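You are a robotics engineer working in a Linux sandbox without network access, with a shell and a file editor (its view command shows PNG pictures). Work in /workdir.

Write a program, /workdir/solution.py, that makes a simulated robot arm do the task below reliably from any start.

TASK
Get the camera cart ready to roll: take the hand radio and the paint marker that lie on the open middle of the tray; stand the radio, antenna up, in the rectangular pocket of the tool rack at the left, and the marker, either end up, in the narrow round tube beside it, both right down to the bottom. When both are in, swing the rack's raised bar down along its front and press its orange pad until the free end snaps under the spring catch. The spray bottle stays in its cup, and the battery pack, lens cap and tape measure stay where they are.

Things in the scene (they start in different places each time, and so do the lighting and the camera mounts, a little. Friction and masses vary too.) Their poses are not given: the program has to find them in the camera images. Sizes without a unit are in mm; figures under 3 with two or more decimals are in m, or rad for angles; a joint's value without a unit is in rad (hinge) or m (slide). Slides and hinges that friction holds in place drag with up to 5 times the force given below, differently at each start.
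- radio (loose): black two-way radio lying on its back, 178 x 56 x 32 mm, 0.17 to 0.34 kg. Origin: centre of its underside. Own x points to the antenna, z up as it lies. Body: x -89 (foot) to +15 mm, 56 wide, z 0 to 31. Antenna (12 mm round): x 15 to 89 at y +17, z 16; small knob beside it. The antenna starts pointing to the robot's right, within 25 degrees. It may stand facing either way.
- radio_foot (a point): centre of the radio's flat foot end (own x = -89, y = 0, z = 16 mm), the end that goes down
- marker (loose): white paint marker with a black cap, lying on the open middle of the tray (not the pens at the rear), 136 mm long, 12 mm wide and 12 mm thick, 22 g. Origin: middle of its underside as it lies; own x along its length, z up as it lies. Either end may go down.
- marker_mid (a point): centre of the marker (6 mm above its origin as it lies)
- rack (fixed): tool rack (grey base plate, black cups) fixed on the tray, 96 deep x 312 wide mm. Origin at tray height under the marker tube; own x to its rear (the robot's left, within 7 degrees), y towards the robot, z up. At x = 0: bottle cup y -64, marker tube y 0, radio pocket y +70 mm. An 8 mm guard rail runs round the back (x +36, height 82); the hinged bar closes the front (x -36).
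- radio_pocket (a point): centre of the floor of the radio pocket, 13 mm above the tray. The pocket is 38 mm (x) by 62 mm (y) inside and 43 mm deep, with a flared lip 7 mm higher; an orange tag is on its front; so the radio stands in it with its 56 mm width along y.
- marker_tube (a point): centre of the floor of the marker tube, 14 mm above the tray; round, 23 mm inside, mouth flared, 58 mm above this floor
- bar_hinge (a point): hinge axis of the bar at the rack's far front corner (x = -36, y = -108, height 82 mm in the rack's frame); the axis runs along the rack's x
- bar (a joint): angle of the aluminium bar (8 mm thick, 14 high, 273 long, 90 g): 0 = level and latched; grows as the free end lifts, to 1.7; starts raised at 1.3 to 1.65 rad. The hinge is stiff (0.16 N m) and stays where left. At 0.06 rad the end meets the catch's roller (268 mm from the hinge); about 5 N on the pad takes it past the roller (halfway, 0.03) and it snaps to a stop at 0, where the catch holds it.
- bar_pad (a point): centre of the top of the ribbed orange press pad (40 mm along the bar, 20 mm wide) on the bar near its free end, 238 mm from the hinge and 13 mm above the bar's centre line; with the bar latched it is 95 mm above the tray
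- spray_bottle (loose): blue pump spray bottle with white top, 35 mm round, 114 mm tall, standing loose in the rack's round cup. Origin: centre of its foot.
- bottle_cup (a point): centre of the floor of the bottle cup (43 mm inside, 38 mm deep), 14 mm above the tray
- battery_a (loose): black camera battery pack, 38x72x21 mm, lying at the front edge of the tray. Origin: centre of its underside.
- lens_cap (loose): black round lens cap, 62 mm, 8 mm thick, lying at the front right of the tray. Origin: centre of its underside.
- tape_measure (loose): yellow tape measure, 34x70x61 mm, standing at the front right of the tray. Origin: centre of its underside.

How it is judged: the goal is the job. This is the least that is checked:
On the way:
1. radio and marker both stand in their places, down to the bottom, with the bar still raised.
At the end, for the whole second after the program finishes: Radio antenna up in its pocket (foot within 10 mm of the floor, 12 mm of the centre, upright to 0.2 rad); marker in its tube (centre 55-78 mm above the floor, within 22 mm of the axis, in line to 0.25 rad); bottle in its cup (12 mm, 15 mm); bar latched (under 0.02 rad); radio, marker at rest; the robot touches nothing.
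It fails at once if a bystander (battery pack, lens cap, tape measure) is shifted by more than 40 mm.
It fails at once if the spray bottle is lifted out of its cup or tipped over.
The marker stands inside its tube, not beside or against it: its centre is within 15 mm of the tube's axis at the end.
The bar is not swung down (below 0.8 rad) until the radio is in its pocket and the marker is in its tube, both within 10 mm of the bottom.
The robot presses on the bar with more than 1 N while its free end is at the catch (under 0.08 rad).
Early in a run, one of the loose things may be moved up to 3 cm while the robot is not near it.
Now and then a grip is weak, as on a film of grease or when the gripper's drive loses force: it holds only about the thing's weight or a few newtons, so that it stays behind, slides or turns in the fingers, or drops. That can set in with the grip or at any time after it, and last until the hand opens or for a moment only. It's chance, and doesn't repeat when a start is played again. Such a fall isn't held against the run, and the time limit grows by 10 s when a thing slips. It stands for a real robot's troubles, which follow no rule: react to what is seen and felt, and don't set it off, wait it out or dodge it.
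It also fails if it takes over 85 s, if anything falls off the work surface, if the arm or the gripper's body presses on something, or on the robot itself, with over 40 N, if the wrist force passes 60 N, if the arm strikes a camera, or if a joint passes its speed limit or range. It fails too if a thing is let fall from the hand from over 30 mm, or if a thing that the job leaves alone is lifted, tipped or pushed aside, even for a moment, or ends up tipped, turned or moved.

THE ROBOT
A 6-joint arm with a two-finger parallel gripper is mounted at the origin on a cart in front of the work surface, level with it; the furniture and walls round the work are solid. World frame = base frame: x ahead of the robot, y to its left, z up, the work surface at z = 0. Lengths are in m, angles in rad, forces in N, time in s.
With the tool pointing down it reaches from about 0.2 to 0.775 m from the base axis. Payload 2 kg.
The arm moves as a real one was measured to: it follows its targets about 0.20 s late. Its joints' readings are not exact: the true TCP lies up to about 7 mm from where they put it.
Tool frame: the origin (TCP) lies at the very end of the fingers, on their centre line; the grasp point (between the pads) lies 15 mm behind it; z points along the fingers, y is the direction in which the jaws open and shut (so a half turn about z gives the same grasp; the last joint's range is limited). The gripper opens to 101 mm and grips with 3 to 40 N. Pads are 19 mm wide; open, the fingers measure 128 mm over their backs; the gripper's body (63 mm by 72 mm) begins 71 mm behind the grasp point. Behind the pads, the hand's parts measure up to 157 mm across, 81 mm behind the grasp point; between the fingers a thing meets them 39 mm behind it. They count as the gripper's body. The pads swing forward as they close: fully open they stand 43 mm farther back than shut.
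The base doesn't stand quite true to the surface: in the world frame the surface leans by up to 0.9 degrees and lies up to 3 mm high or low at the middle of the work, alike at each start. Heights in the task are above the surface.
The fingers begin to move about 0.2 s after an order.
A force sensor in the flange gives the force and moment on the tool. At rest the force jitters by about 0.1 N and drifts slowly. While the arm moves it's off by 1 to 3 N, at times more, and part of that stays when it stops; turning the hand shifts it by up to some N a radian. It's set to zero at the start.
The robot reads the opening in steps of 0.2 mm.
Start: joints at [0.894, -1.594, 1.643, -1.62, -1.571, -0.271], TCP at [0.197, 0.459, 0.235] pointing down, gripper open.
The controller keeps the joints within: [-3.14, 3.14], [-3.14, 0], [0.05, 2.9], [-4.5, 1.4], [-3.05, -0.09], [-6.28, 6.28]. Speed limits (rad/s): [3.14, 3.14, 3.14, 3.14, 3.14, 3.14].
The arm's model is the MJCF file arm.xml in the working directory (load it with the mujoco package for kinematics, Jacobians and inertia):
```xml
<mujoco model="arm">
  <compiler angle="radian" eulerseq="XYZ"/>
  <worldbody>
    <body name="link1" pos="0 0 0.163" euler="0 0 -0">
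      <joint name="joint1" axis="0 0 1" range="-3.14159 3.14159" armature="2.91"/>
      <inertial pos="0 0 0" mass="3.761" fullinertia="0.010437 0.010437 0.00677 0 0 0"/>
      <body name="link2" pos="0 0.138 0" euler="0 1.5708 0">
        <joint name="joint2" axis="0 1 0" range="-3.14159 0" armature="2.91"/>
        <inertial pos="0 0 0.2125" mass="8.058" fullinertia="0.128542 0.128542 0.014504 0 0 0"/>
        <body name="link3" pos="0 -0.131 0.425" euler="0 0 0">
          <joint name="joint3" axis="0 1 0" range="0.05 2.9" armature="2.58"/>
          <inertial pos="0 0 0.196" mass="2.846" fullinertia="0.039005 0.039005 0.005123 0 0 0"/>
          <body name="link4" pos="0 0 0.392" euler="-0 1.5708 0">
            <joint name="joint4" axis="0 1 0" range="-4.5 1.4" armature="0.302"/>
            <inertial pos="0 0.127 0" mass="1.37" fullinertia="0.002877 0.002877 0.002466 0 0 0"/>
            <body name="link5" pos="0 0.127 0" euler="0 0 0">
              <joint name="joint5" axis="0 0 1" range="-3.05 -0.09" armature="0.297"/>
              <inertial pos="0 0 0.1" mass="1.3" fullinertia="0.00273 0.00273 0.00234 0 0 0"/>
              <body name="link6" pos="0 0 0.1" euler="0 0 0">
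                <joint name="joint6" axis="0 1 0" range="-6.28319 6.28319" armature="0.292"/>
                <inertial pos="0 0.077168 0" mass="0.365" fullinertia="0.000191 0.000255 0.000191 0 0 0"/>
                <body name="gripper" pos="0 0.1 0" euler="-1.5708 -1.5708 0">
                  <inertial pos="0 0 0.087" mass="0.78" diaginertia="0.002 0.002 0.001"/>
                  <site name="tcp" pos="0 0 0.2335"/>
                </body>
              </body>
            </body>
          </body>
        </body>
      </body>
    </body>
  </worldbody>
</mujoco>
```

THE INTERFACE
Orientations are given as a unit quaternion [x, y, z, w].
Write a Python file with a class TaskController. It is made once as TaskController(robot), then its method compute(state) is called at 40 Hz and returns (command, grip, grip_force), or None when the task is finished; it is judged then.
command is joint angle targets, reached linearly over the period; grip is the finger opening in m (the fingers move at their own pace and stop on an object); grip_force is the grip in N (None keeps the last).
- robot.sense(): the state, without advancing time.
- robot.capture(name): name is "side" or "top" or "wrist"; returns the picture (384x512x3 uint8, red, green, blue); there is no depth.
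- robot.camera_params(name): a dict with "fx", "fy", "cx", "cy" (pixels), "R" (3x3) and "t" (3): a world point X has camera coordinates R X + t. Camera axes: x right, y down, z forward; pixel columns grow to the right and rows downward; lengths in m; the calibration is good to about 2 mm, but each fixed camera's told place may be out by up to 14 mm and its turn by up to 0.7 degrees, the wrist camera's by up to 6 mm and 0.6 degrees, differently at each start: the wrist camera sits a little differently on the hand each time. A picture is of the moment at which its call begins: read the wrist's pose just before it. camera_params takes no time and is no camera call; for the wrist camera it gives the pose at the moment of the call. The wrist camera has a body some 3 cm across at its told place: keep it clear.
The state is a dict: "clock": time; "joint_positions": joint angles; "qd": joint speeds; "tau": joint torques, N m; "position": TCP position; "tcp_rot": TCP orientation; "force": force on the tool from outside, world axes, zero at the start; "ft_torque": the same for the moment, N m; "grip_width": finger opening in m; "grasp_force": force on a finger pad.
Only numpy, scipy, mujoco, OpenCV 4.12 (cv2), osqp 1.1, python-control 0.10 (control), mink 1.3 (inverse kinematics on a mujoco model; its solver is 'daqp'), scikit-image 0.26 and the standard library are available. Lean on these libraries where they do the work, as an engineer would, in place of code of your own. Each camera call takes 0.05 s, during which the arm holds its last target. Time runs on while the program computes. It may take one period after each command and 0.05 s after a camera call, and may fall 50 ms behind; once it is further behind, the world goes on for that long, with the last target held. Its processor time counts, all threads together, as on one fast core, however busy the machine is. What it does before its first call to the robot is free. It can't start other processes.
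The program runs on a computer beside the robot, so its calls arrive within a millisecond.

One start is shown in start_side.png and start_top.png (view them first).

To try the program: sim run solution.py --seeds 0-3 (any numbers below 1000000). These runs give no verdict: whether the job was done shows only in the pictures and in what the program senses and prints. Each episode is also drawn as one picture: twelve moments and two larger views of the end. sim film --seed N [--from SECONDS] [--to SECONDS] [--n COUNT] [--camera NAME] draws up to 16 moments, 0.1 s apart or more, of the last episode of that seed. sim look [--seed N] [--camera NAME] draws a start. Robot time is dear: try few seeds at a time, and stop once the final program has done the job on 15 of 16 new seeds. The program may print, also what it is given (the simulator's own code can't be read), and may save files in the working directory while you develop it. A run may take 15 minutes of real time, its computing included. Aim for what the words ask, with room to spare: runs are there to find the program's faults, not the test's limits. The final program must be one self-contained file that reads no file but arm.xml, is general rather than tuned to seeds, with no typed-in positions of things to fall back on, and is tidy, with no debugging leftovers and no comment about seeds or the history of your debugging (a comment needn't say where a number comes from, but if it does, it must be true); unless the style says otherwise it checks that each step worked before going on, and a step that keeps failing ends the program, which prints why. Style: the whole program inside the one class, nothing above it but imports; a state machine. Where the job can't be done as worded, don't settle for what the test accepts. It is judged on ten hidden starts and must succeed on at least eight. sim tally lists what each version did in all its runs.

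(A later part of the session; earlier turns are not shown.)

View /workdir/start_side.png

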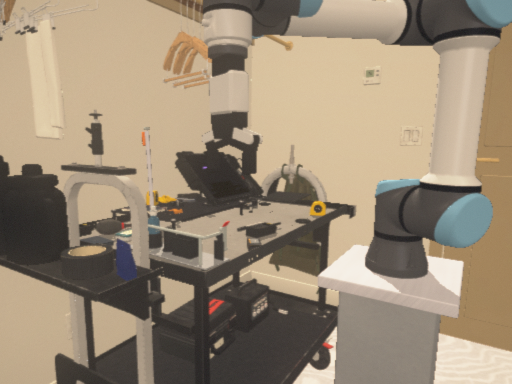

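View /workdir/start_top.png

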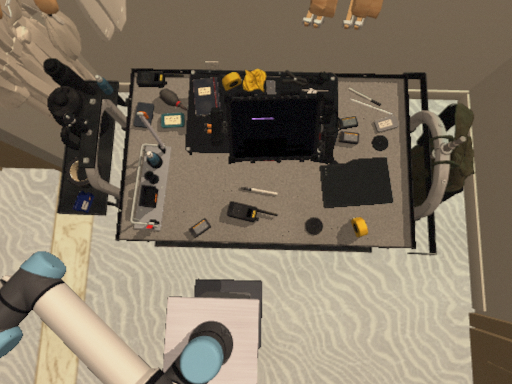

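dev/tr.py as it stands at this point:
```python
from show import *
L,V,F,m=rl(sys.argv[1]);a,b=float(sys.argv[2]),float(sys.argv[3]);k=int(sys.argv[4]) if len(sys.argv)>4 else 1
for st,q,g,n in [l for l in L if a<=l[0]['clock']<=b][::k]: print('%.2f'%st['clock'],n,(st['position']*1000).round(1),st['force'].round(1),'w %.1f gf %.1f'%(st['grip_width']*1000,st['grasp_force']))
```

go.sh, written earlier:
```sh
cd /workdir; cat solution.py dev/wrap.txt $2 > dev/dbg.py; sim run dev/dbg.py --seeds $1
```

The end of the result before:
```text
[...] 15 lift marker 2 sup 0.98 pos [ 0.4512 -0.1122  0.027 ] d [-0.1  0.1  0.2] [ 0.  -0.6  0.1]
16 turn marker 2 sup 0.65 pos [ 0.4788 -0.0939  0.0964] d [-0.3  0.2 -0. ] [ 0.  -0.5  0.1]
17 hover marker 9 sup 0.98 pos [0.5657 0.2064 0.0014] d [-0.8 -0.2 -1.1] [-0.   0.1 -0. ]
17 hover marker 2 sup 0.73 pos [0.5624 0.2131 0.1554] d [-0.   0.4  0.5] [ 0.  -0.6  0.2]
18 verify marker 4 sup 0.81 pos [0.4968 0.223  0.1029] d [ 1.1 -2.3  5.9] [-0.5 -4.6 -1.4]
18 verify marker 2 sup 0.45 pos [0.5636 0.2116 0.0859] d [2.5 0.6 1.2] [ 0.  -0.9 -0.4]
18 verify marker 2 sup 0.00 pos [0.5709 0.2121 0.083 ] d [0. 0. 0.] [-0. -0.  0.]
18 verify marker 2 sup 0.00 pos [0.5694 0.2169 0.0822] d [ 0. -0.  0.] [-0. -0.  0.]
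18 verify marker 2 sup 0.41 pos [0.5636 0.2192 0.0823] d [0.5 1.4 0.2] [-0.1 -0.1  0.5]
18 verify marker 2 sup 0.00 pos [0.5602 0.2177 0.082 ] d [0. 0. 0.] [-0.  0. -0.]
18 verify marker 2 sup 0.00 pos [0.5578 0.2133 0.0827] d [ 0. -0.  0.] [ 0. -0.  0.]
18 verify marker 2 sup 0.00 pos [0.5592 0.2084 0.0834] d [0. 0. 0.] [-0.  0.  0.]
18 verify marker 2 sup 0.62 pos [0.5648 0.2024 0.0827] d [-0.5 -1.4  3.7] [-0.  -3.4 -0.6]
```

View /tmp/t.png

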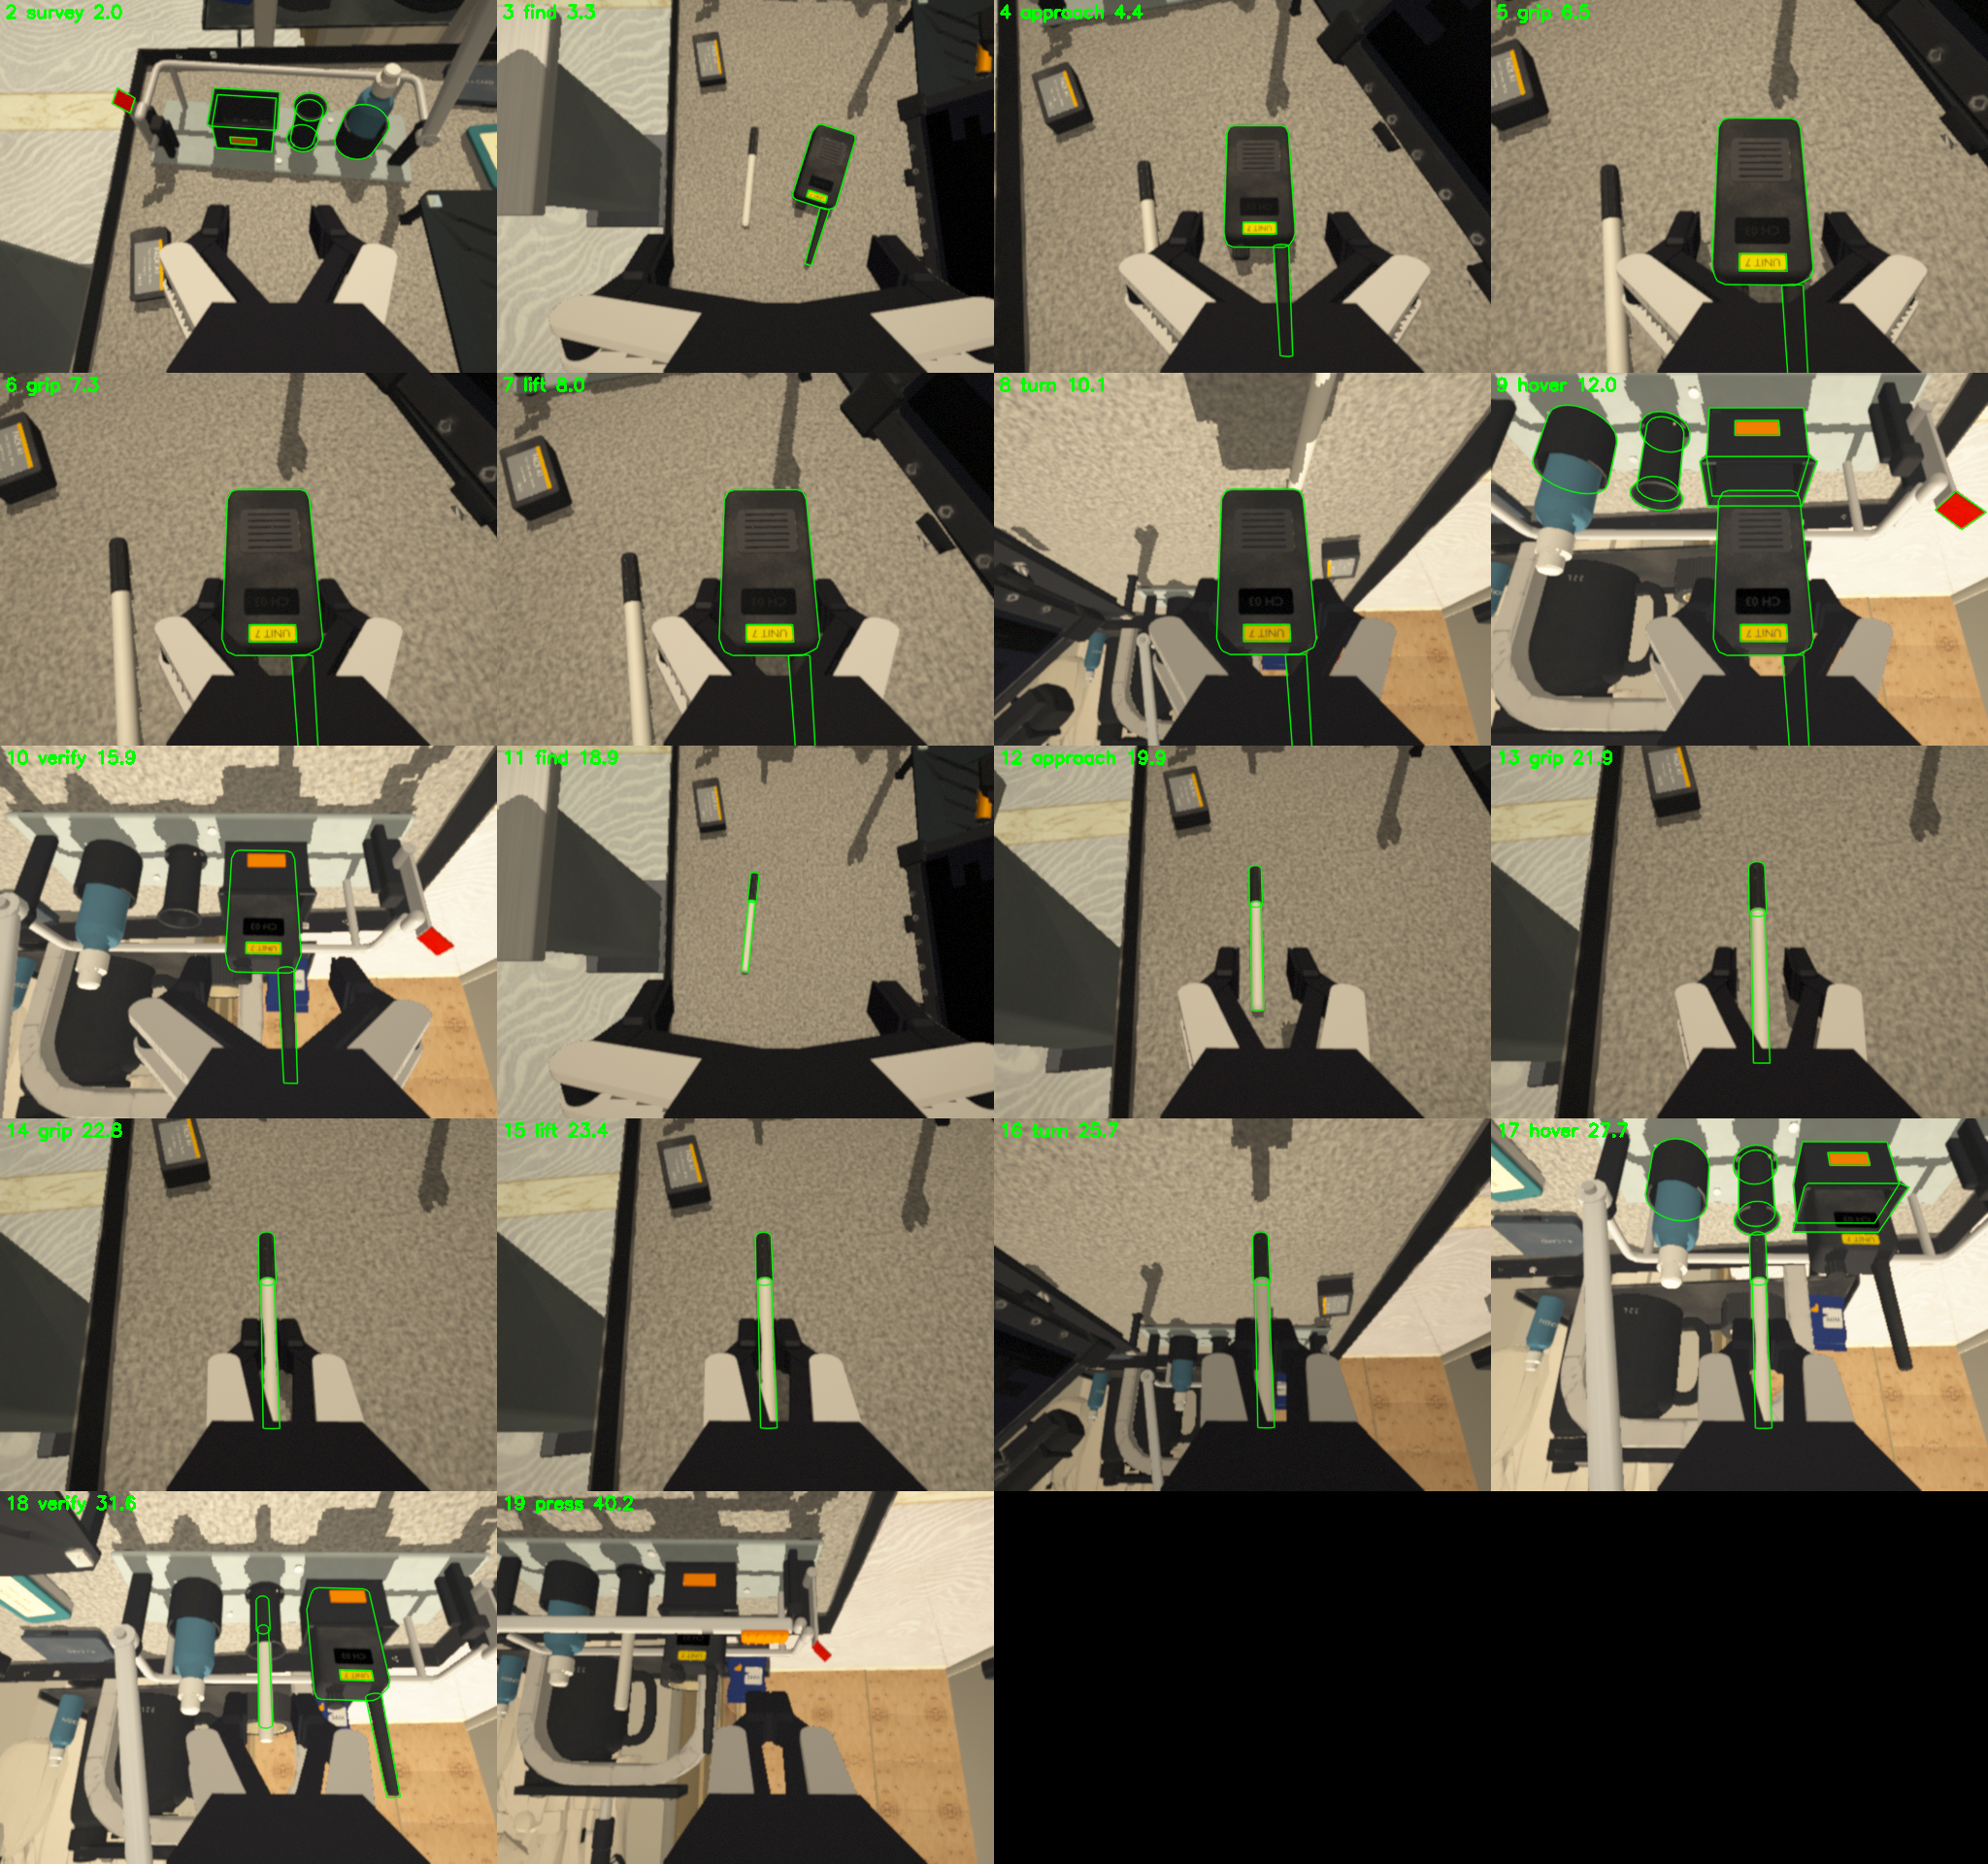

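```bash
cd /workdir/dev; python tr.py -1 12.2 15.4 4; python tr.py -1 28.2 31 5;  python tr.py -1 33.5 37 8; python tr.py -1 37 39.3 3; sh go.sh 0-1; sh go.sh 3-6
```

View /workdir/pics/film_6_2.png

```text
12.20 insert [492.7 223.3 135.1] [-2.2 -0.3 -1.9] w 53.4 gf 40.8
12.30 insert [493.2 223.4 133.5] [-2.  -0.3 -1.4] w 53.4 gf 40.8
12.40 insert [493.8 223.8 130.7] [-2.5  0.4 -1.6] w 53.4 gf 40.8
12.50 insert [493.9 223.9 130. ] [-2.5 -0.6 -2.1] w 53.4 gf 40.8
12.60 insert [494.  223.9 129.3] [-3.  -0.7 -2.2] w 53.4 gf 40.8
12.70 insert [494.  223.9 127.2] [-2.7 -1.1 -0.8] w 53.4 gf 40.8
12.80 insert [494.  223.9 124.2] [-2.6  0.6 -1.7] w 53.4 gf 40.8
12.90 insert [494.1 223.8 120.9] [-2.9  0.3 -2. ] w 53.4 gf 40.8
13.00 insert [494.2 223.9 117.5] [-2.5 -0.2 -2. ] w 53.4 gf 40.8
13.10 insert [494.3 223.8 114. ] [-2.   0.2 -1.6] w 53.4 gf 40.8
13.20 insert [494.3 223.8 110.5] [-2.8 -0.2 -2.1] w 53.4 gf 40.8
13.30 insert [494.5 223.8 107.1] [-3.   0.9 -1.4] w 53.4 gf 40.8
13.40 insert [494.5 223.8 103.6] [-2.6 -0.5 -1.7] w 53.4 gf 40.8
13.50 insert [494.6 223.8 100.1] [-2.6  0.  -1.6] w 53.4 gf 40.8
13.60 insert [494.7 223.7  96.6] [-2.9 -0.4 -2. ] w 53.4 gf 40.8
13.70 insert [494.7 223.7  93.1] [-2.3 -0.5 -2.2] w 53.4 gf 40.8
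13.80 insert [494.8 223.8  89.6] [-2.3 -0.3 -2.1] w 53.4 gf 40.8
13.90 insert [494.9 223.8  86.1] [-2.   0.3 -1.4] w 53.4 gf 40.8
14.00 insert [495.  223.7  82.6] [-3.1 -0.3 -2.3] w 53.4 gf 40.8
14.10 insert [495.  223.7  80. ] [-1.9  0.  -2. ] w 53.4 gf 40.8
14.20 insert [495.  223.7  78.9] [-2.2 -0.  -1.7] w 53.4 gf 40.8
14.30 insert [495.1 223.7  78. ] [-2.   0.7 -1.8] w 53.4 gf 40.8
14.40 insert [495.1 223.7  77. ] [-2.2  0.  -1.8] w 53.4 gf 40.8
14.50 insert [495.1 223.7  75.9] [-2.3 -0.2 -1.9] w 53.4 gf 40.8
14.60 release [495.1 223.8  74.8] [-3.2  0.2  3.3] w 53.4 gf 41.1
14.70 release [495.4 224.   74.5] [-4.9 -0.9  9.2] w 53.4 gf 41.5
14.80 release [495.2 223.9  74.7] [-4.1 -0.3  4.2] w 53.4 gf 41.2
14.90 release [495.2 223.7  74.6] [-2.4  0.   0.4] w 64.8 gf 0.0
15.00 release [495.1 223.7  74.7] [-2.4  0.5  0.1] w 71.1 gf 0.0
15.10 release [495.2 223.8  74.8] [-2.7  0.5  0.2] w 71.1 gf 0.0
15.20 release [495.1 223.7  74.8] [-2.4  0.7 -0.1] w 71.1 gf 0.0
15.30 release [494.7 221.8  76.7] [-2.6  1.8 -0.8] w 71.1 gf 0.0
15.40 release [493.8 213.   85.5] [-2.4  0.5 -0.1] w 71.1 gf 0.0
28.20 insert [562.4 205.9 156.9] [-2.5  0.1  0.3] w 8.6 gf 34.7
28.32 insert [562.5 205.9 156.1] [-2.7 -0.3  0.8] w 8.6 gf 34.7
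28.45 insert [562.6 205.9 153.4] [-2.   0.3 -0.1] w 8.6 gf 34.7
28.57 insert [562.6 205.9 149.5] [-2.2 -0.3 -0. ] w 8.6 gf 34.7
28.70 insert [562.7 205.9 145.2] [-1.4 -0.7  0.3] w 8.6 gf 34.7
28.82 insert [562.8 205.8 140.9] [-1.9  0.   0.6] w 8.6 gf 34.7
28.95 insert [562.9 205.8 136.5] [-2.7  0.1  0. ] w 8.6 gf 34.7
29.07 insert [563.  205.8 132.1] [-2.  -0.6 -0.4] w 8.6 gf 34.7
29.20 insert [563.1 205.7 127.8] [-2.9 -0.9  0.8] w 8.6 gf 34.7
29.32 insert [563.2 205.8 123.4] [-2.3  0.  -0.7] w 8.6 gf 34.7
29.45 insert [563.3 205.7 119. ] [-2.2 -0.2  0.8] w 8.6 gf 34.7
29.57 insert [563.4 205.7 114.7] [-2.3 -0.1  0. ] w 8.6 gf 34.7
29.70 insert [563.5 205.7 110.3] [-2.4  0.4  0.1] w 8.6 gf 34.7
29.82 insert [563.6 205.7 105.9] [-2.8 -0.  -0.8] w 8.6 gf 34.7
29.95 insert [563.7 205.7 101.5] [-3.3 -0.9  0.2] w 8.6 gf 34.7
30.07 insert [563.8 205.7  98.5] [-2.4 -0.7 -0.6] w 8.6 gf 34.7
30.20 insert [563.8 205.6  97.3] [-2.4  0.3 -0.1] w 8.6 gf 34.7
30.32 insert [563.8 205.7  96.1] [-2.3  0.   0.4] w 8.6 gf 34.7
30.45 insert [563.8 205.7  94.8] [-2.6 -0.2  0.1] w 8.6 gf 34.7
30.57 release [564.3 205.9  94.2] [-3.8 -1.1 10.6] w 8.6 gf 35.7
30.70 release [564.2 205.8  94.3] [-3.8 -0.5  4.5] w 8.6 gf 35.2
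30.82 release [563.9 205.7  94.2] [-2.6 -0.   0.2] w 23.0 gf 0.0
30.95 release [564.  205.7  94.3] [-2.4 -0.1 -0.2] w 27.9 gf 0.0
33.50 swing [725.9 131.6 325.5] [-3.2 -0.5  1.2] w -0.0 gf 0.0
33.70 swing [728.  158.6 325.5] [-3.7  0.5 -0.1] w -0.0 gf 0.0
33.90 swing [728.3 162.2 325.5] [-2.7 -0.4 -0.1] w -0.0 gf 0.0
34.10 swing [720.2 162.4 327. ] [-0.6  1.2  0.1] w -0.0 gf 0.0
34.30 swing [691.5 164.9 331.7] [-1.1  0.2  0.8] w -0.0 gf 0.0
34.50 swing [661.3 167.7 331.9] [-2.1  0.6 -0.8] w -0.0 gf 0.0
34.70 swing [631.8 170.4 327.9] [ 0.   0.3 -1.6] w -0.0 gf 1.1
34.90 swing [603.  173.  320.3] [-0.6  1.3 -1.4] w -0.0 gf 1.1
35.10 swing [575.3 175.5 309.4] [ 0.5  0.9 -0.9] w -0.0 gf 1.1
35.30 swing [549.  177.9 295.1] [ 0.4  1.1 -0.7] w -0.0 gf 1.0
35.50 swing [524.7 180.  277.8] [ 0.2  1.1 -0.2] w -0.0 gf 1.0
35.70 swing [502.5 181.9 257.7] [-0.6  0.  -0.3] w -0.0 gf 1.0
35.90 swing [482.9 183.7 235.2] [0.9 1.  0.4] w -0.0 gf 1.0
36.10 swing [466.  185.2 210.5] [-0.5  1.4  0.1] w -0.0 gf 0.9
36.30 swing [452.3 186.3 183.9] [-0.7  0.4  0.7] w -0.0 gf 0.9
36.50 swing [441.8 187.2 155.8] [-1.  -0.2  0.7] w -0.0 gf 0.9
36.70 swing [435.2 187.9 131.2] [-0.3  0.2  1.5] w -0.0 gf 0.9
36.90 swing [434.7 187.9 128.4] [-1.2  0.2  0.6] w -0.0 gf 0.5
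37.00 press [434.6 187.9 128.5] [-1.7  0.4  0.1] w -0.0 gf 0.1
37.08 press [434.6 187.9 128.4] [-1.6  0.3  0.5] w -0.0 gf 0.3
37.15 press [434.6 187.9 128. ] [-1.7  0.1  1.5] w -0.0 gf 0.9
37.23 press [434.6 187.9 127.2] [-2.2 -0.1  1.5] w 0.0 gf 1.0
37.30 press [434.5 187.9 126.2] [-2.5 -0.1  2.2] w 0.0 gf 1.0
37.38 press [434.3 187.9 125.2] [-3.2  1.   2.2] w 0.0 gf 1.0
37.45 press [434.2 187.9 124.1] [-3.4  0.4  2.1] w 0.0 gf 1.0
37.52 press [434.1 187.9 123. ] [-3.3 -0.1  2.5] w 0.0 gf 1.0
37.60 press [434.  187.9 121.9] [-2.6 -0.6  2.7] w 0.0 gf 1.0
37.67 press [433.8 188.  120.7] [-3.5 -0.3  2.5] w 0.0 gf 1.0
37.75 press [433.7 187.9 119.6] [-2.8 -0.1  2.1] w 0.0 gf 1.0
37.83 press [433.6 188.  118.5] [-3.1 -0.7  4.7] w 0.0 gf 2.2
37.90 press [433.6 188.  117.6] [-5.5 -1.9  9.9] w 0.0 gf 4.1
37.98 press [433.5 188.  116.5] [-5.4 -1.3  8.2] w 0.0 gf 3.6
38.05 press [433.4 188.  115.3] [-4.6 -1.2  6.6] w 0.0 gf 3.1
38.12 press [433.3 188.  114.2] [-4.  -1.3  5.2] w 0.0 gf 2.7
38.20 press [433.2 188.  113.1] [-4.1 -0.4  3.8] w 0.0 gf 2.2
38.27 press [433.  188.  111.9] [-4.1 -0.9  3.5] w 0.0 gf 1.8
38.35 press [432.9 188.  110.8] [-3.1 -0.   3.2] w 0.0 gf 1.4
38.42 press [432.8 188.  109.6] [-2.6 -0.5  2.3] w 0.0 gf 0.9
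38.50 press [432.7 188.  108.5] [-2.6  0.1  1.1] w 0.0 gf 0.5
38.58 press [432.6 188.  107.3] [-2.2  0.2  0.4] w -0.0 gf 0.2
38.65 press [432.4 188.  106.1] [-2.5  0.8 -0.1] w -0.0 gf 0.0
38.73 press [432.3 188.  105. ] [-2.9  0.2  0.2] w -0.0 gf 0.0
38.80 press [432.2 188.1 104. ] [-2.9  0.7  3. ] w 0.0 gf 1.7
38.88 press [432.3 188.1 103.2] [-7.9 -3.5 17.7] w 0.0 gf 8.6
38.95 press [432.5 188.3 102.7] [-12.3  -6.7  27.6] w 0.0 gf 13.9
39.02 press [432.4 188.2 103.1] [-9.9 -4.7 18.1] w 0.0 gf 9.0
39.10 press [432.2 188.1 105. ] [-2.3 -0.  -2.2] w 0.0 gf 0.0
39.17 press [432.2 188.1 110.4] [-3.4 -0.  -0.9] w -0.0 gf 0.0
39.25 press [432.4 188.1 117.5] [-3.4 -0.   0. ] w -0.0 gf 0.0
seed 0: ran (49.83 s, 2.2 s of it while the program computed)
  peaks (forces smoothed over 0.04 s; joint_speed as a share of its limit): {'wrist_N': 27.0, 'joint_speed': 0.7}
  printed:
    32.0 s, verify: the marker is not standing in its place
    37.0 s, find: the marker is not to be seen on the tray
    40.7 s, find: the marker is not to be seen on the tray
    44.3 s, find: the marker is not to be seen on the tray
    48.2 s, find: the marker is not to be seen on the tray
    Stopped in step 'find': the marker is not to be seen on the tray
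    survey 0.0, find 2.0, approach 3.2, grip 4.5, lift 7.3, turn 8.0, hover 10.1, insert 12.1, release 14.6, verify 16.0, find 16.5, approach 18.9, grip 20.0, lift 22.9, turn 23.5, hover 25.8, insert 27.8, release 30.7, verify 32.0, find 32.0, find 37.0, find 40.7, find 44.3
    /workdir/dev/r_1799218681214.pkl
seed 1: ran (44.0 s)
  peaks (forces smoothed over 0.04 s; joint_speed as a share of its limit): {'wrist_N': 25.22, 'joint_speed': 0.7}
  printed:
    4.4 s, approach: the radio is not where it was
    Done: radio and marker are in the rack and the bar is latched.
    survey 0.0, find 2.0, approach 3.3, find 4.4, approach 5.4, grip 6.5, lift 9.6, turn 10.2, hover 12.5, insert 14.5, release 17.1, verify 18.2, find 18.7, approach 21.1, grip 22.2, lift 24.9, turn 25.5, hover 27.7, insert 29.8, release 32.7, verify 34.0, swing 34.0, press 39.4
    /workdir/dev/r_1799218667805.pkl
seed 0 drawn, picture: /workdir/pics/film_8_0.png
seed 1 drawn, picture: /workdir/pics/film_8_1.png
2 run
seed 3: ran (44.96 s, 0.18 s of it while the program computed)
  peaks (forces smoothed over 0.04 s; joint_speed as a share of its limit): {'wrist_N': 28.99, 'joint_speed': 0.7}
  printed:
    4.4 s, approach: the radio is not where it was
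    Done: radio and marker are in the rack and the bar is latched.
    survey 0.0, find 2.1, approach 3.2, find 4.4, approach 5.4, grip 6.5, lift 9.4, turn 10.1, hover 12.2, insert 14.2, release 16.8, verify 18.1, find 18.6, approach 22.0, grip 23.1, lift 26.0, turn 26.6, hover 29.0, insert 30.9, release 33.8, verify 35.1, swing 35.1, press 40.4
    /workdir/dev/r_1799218859675.pkl
seed 4: ran (43.83 s, 0.05 s of it while the program computed)
  peaks (forces smoothed over 0.04 s; joint_speed as a share of its limit): {'wrist_N': 31.66, 'joint_speed': 0.7}
  printed:
    4.3 s, approach: the radio is not where it was
    Done: radio and marker are in the rack and the bar is latched.
    survey 0.0, find 2.0, approach 3.3, find 4.3, approach 5.3, grip 6.4, lift 9.2, turn 9.9, hover 12.2, insert 14.2, release 16.7, verify 18.1, find 18.6, approach 21.0, grip 22.1, lift 24.8, turn 25.5, hover 27.7, insert 29.8, release 32.6, verify 33.7, swing 33.7, press 39.2
    /workdir/dev/r_1799218861794.pkl
seed 5: ran (24.5 s)
  peaks (forces smoothed over 0.04 s; joint_speed as a share of its limit): {'wrist_N': 21.97, 'joint_speed': 0.7}
  printed:
    23.2 s, lift: the marker has dropped
    Stopped in step 'lift': the marker has dropped
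    survey 0.0, find 2.0, approach 3.3, grip 4.5, lift 7.3, turn 8.0, hover 10.1, insert 12.1, release 14.7, verify 16.0, find 16.5, approach 18.9, grip 20.0, lift 22.8
    /workdir/dev/r_1799218789399.pkl
seed 6: ran (44.38 s)
  peaks (forces smoothed over 0.04 s; joint_speed as a share of its limit): {'wrist_N': 27.37, 'joint_speed': 0.7}
  printed:
    4.5 s, approach: the radio is not where it was
    Done: radio and marker are in the rack and the bar is latched.
    survey 0.0, find 2.0, approach 3.3, find 4.5, approach 5.5, grip 6.7, lift 9.7, turn 10.3, hover 12.6, insert 14.5, release 17.1, verify 18.5, find 19.0, approach 21.4, grip 22.5, lift 25.4, turn 26.1, hover 28.4, insert 30.4, release 33.2, verify 34.4, swing 34.4, press 39.8
    /workdir/dev/r_1799218862567.pkl
seed 3 drawn, picture: /workdir/pics/film_12_3.png
seed 4 drawn, picture: /workdir/pics/film_12_4.png
seed 5 drawn, picture: /workdir/pics/film_12_5.png
seed 6 drawn, picture: /workdir/pics/film_12_6.png
4 run
```

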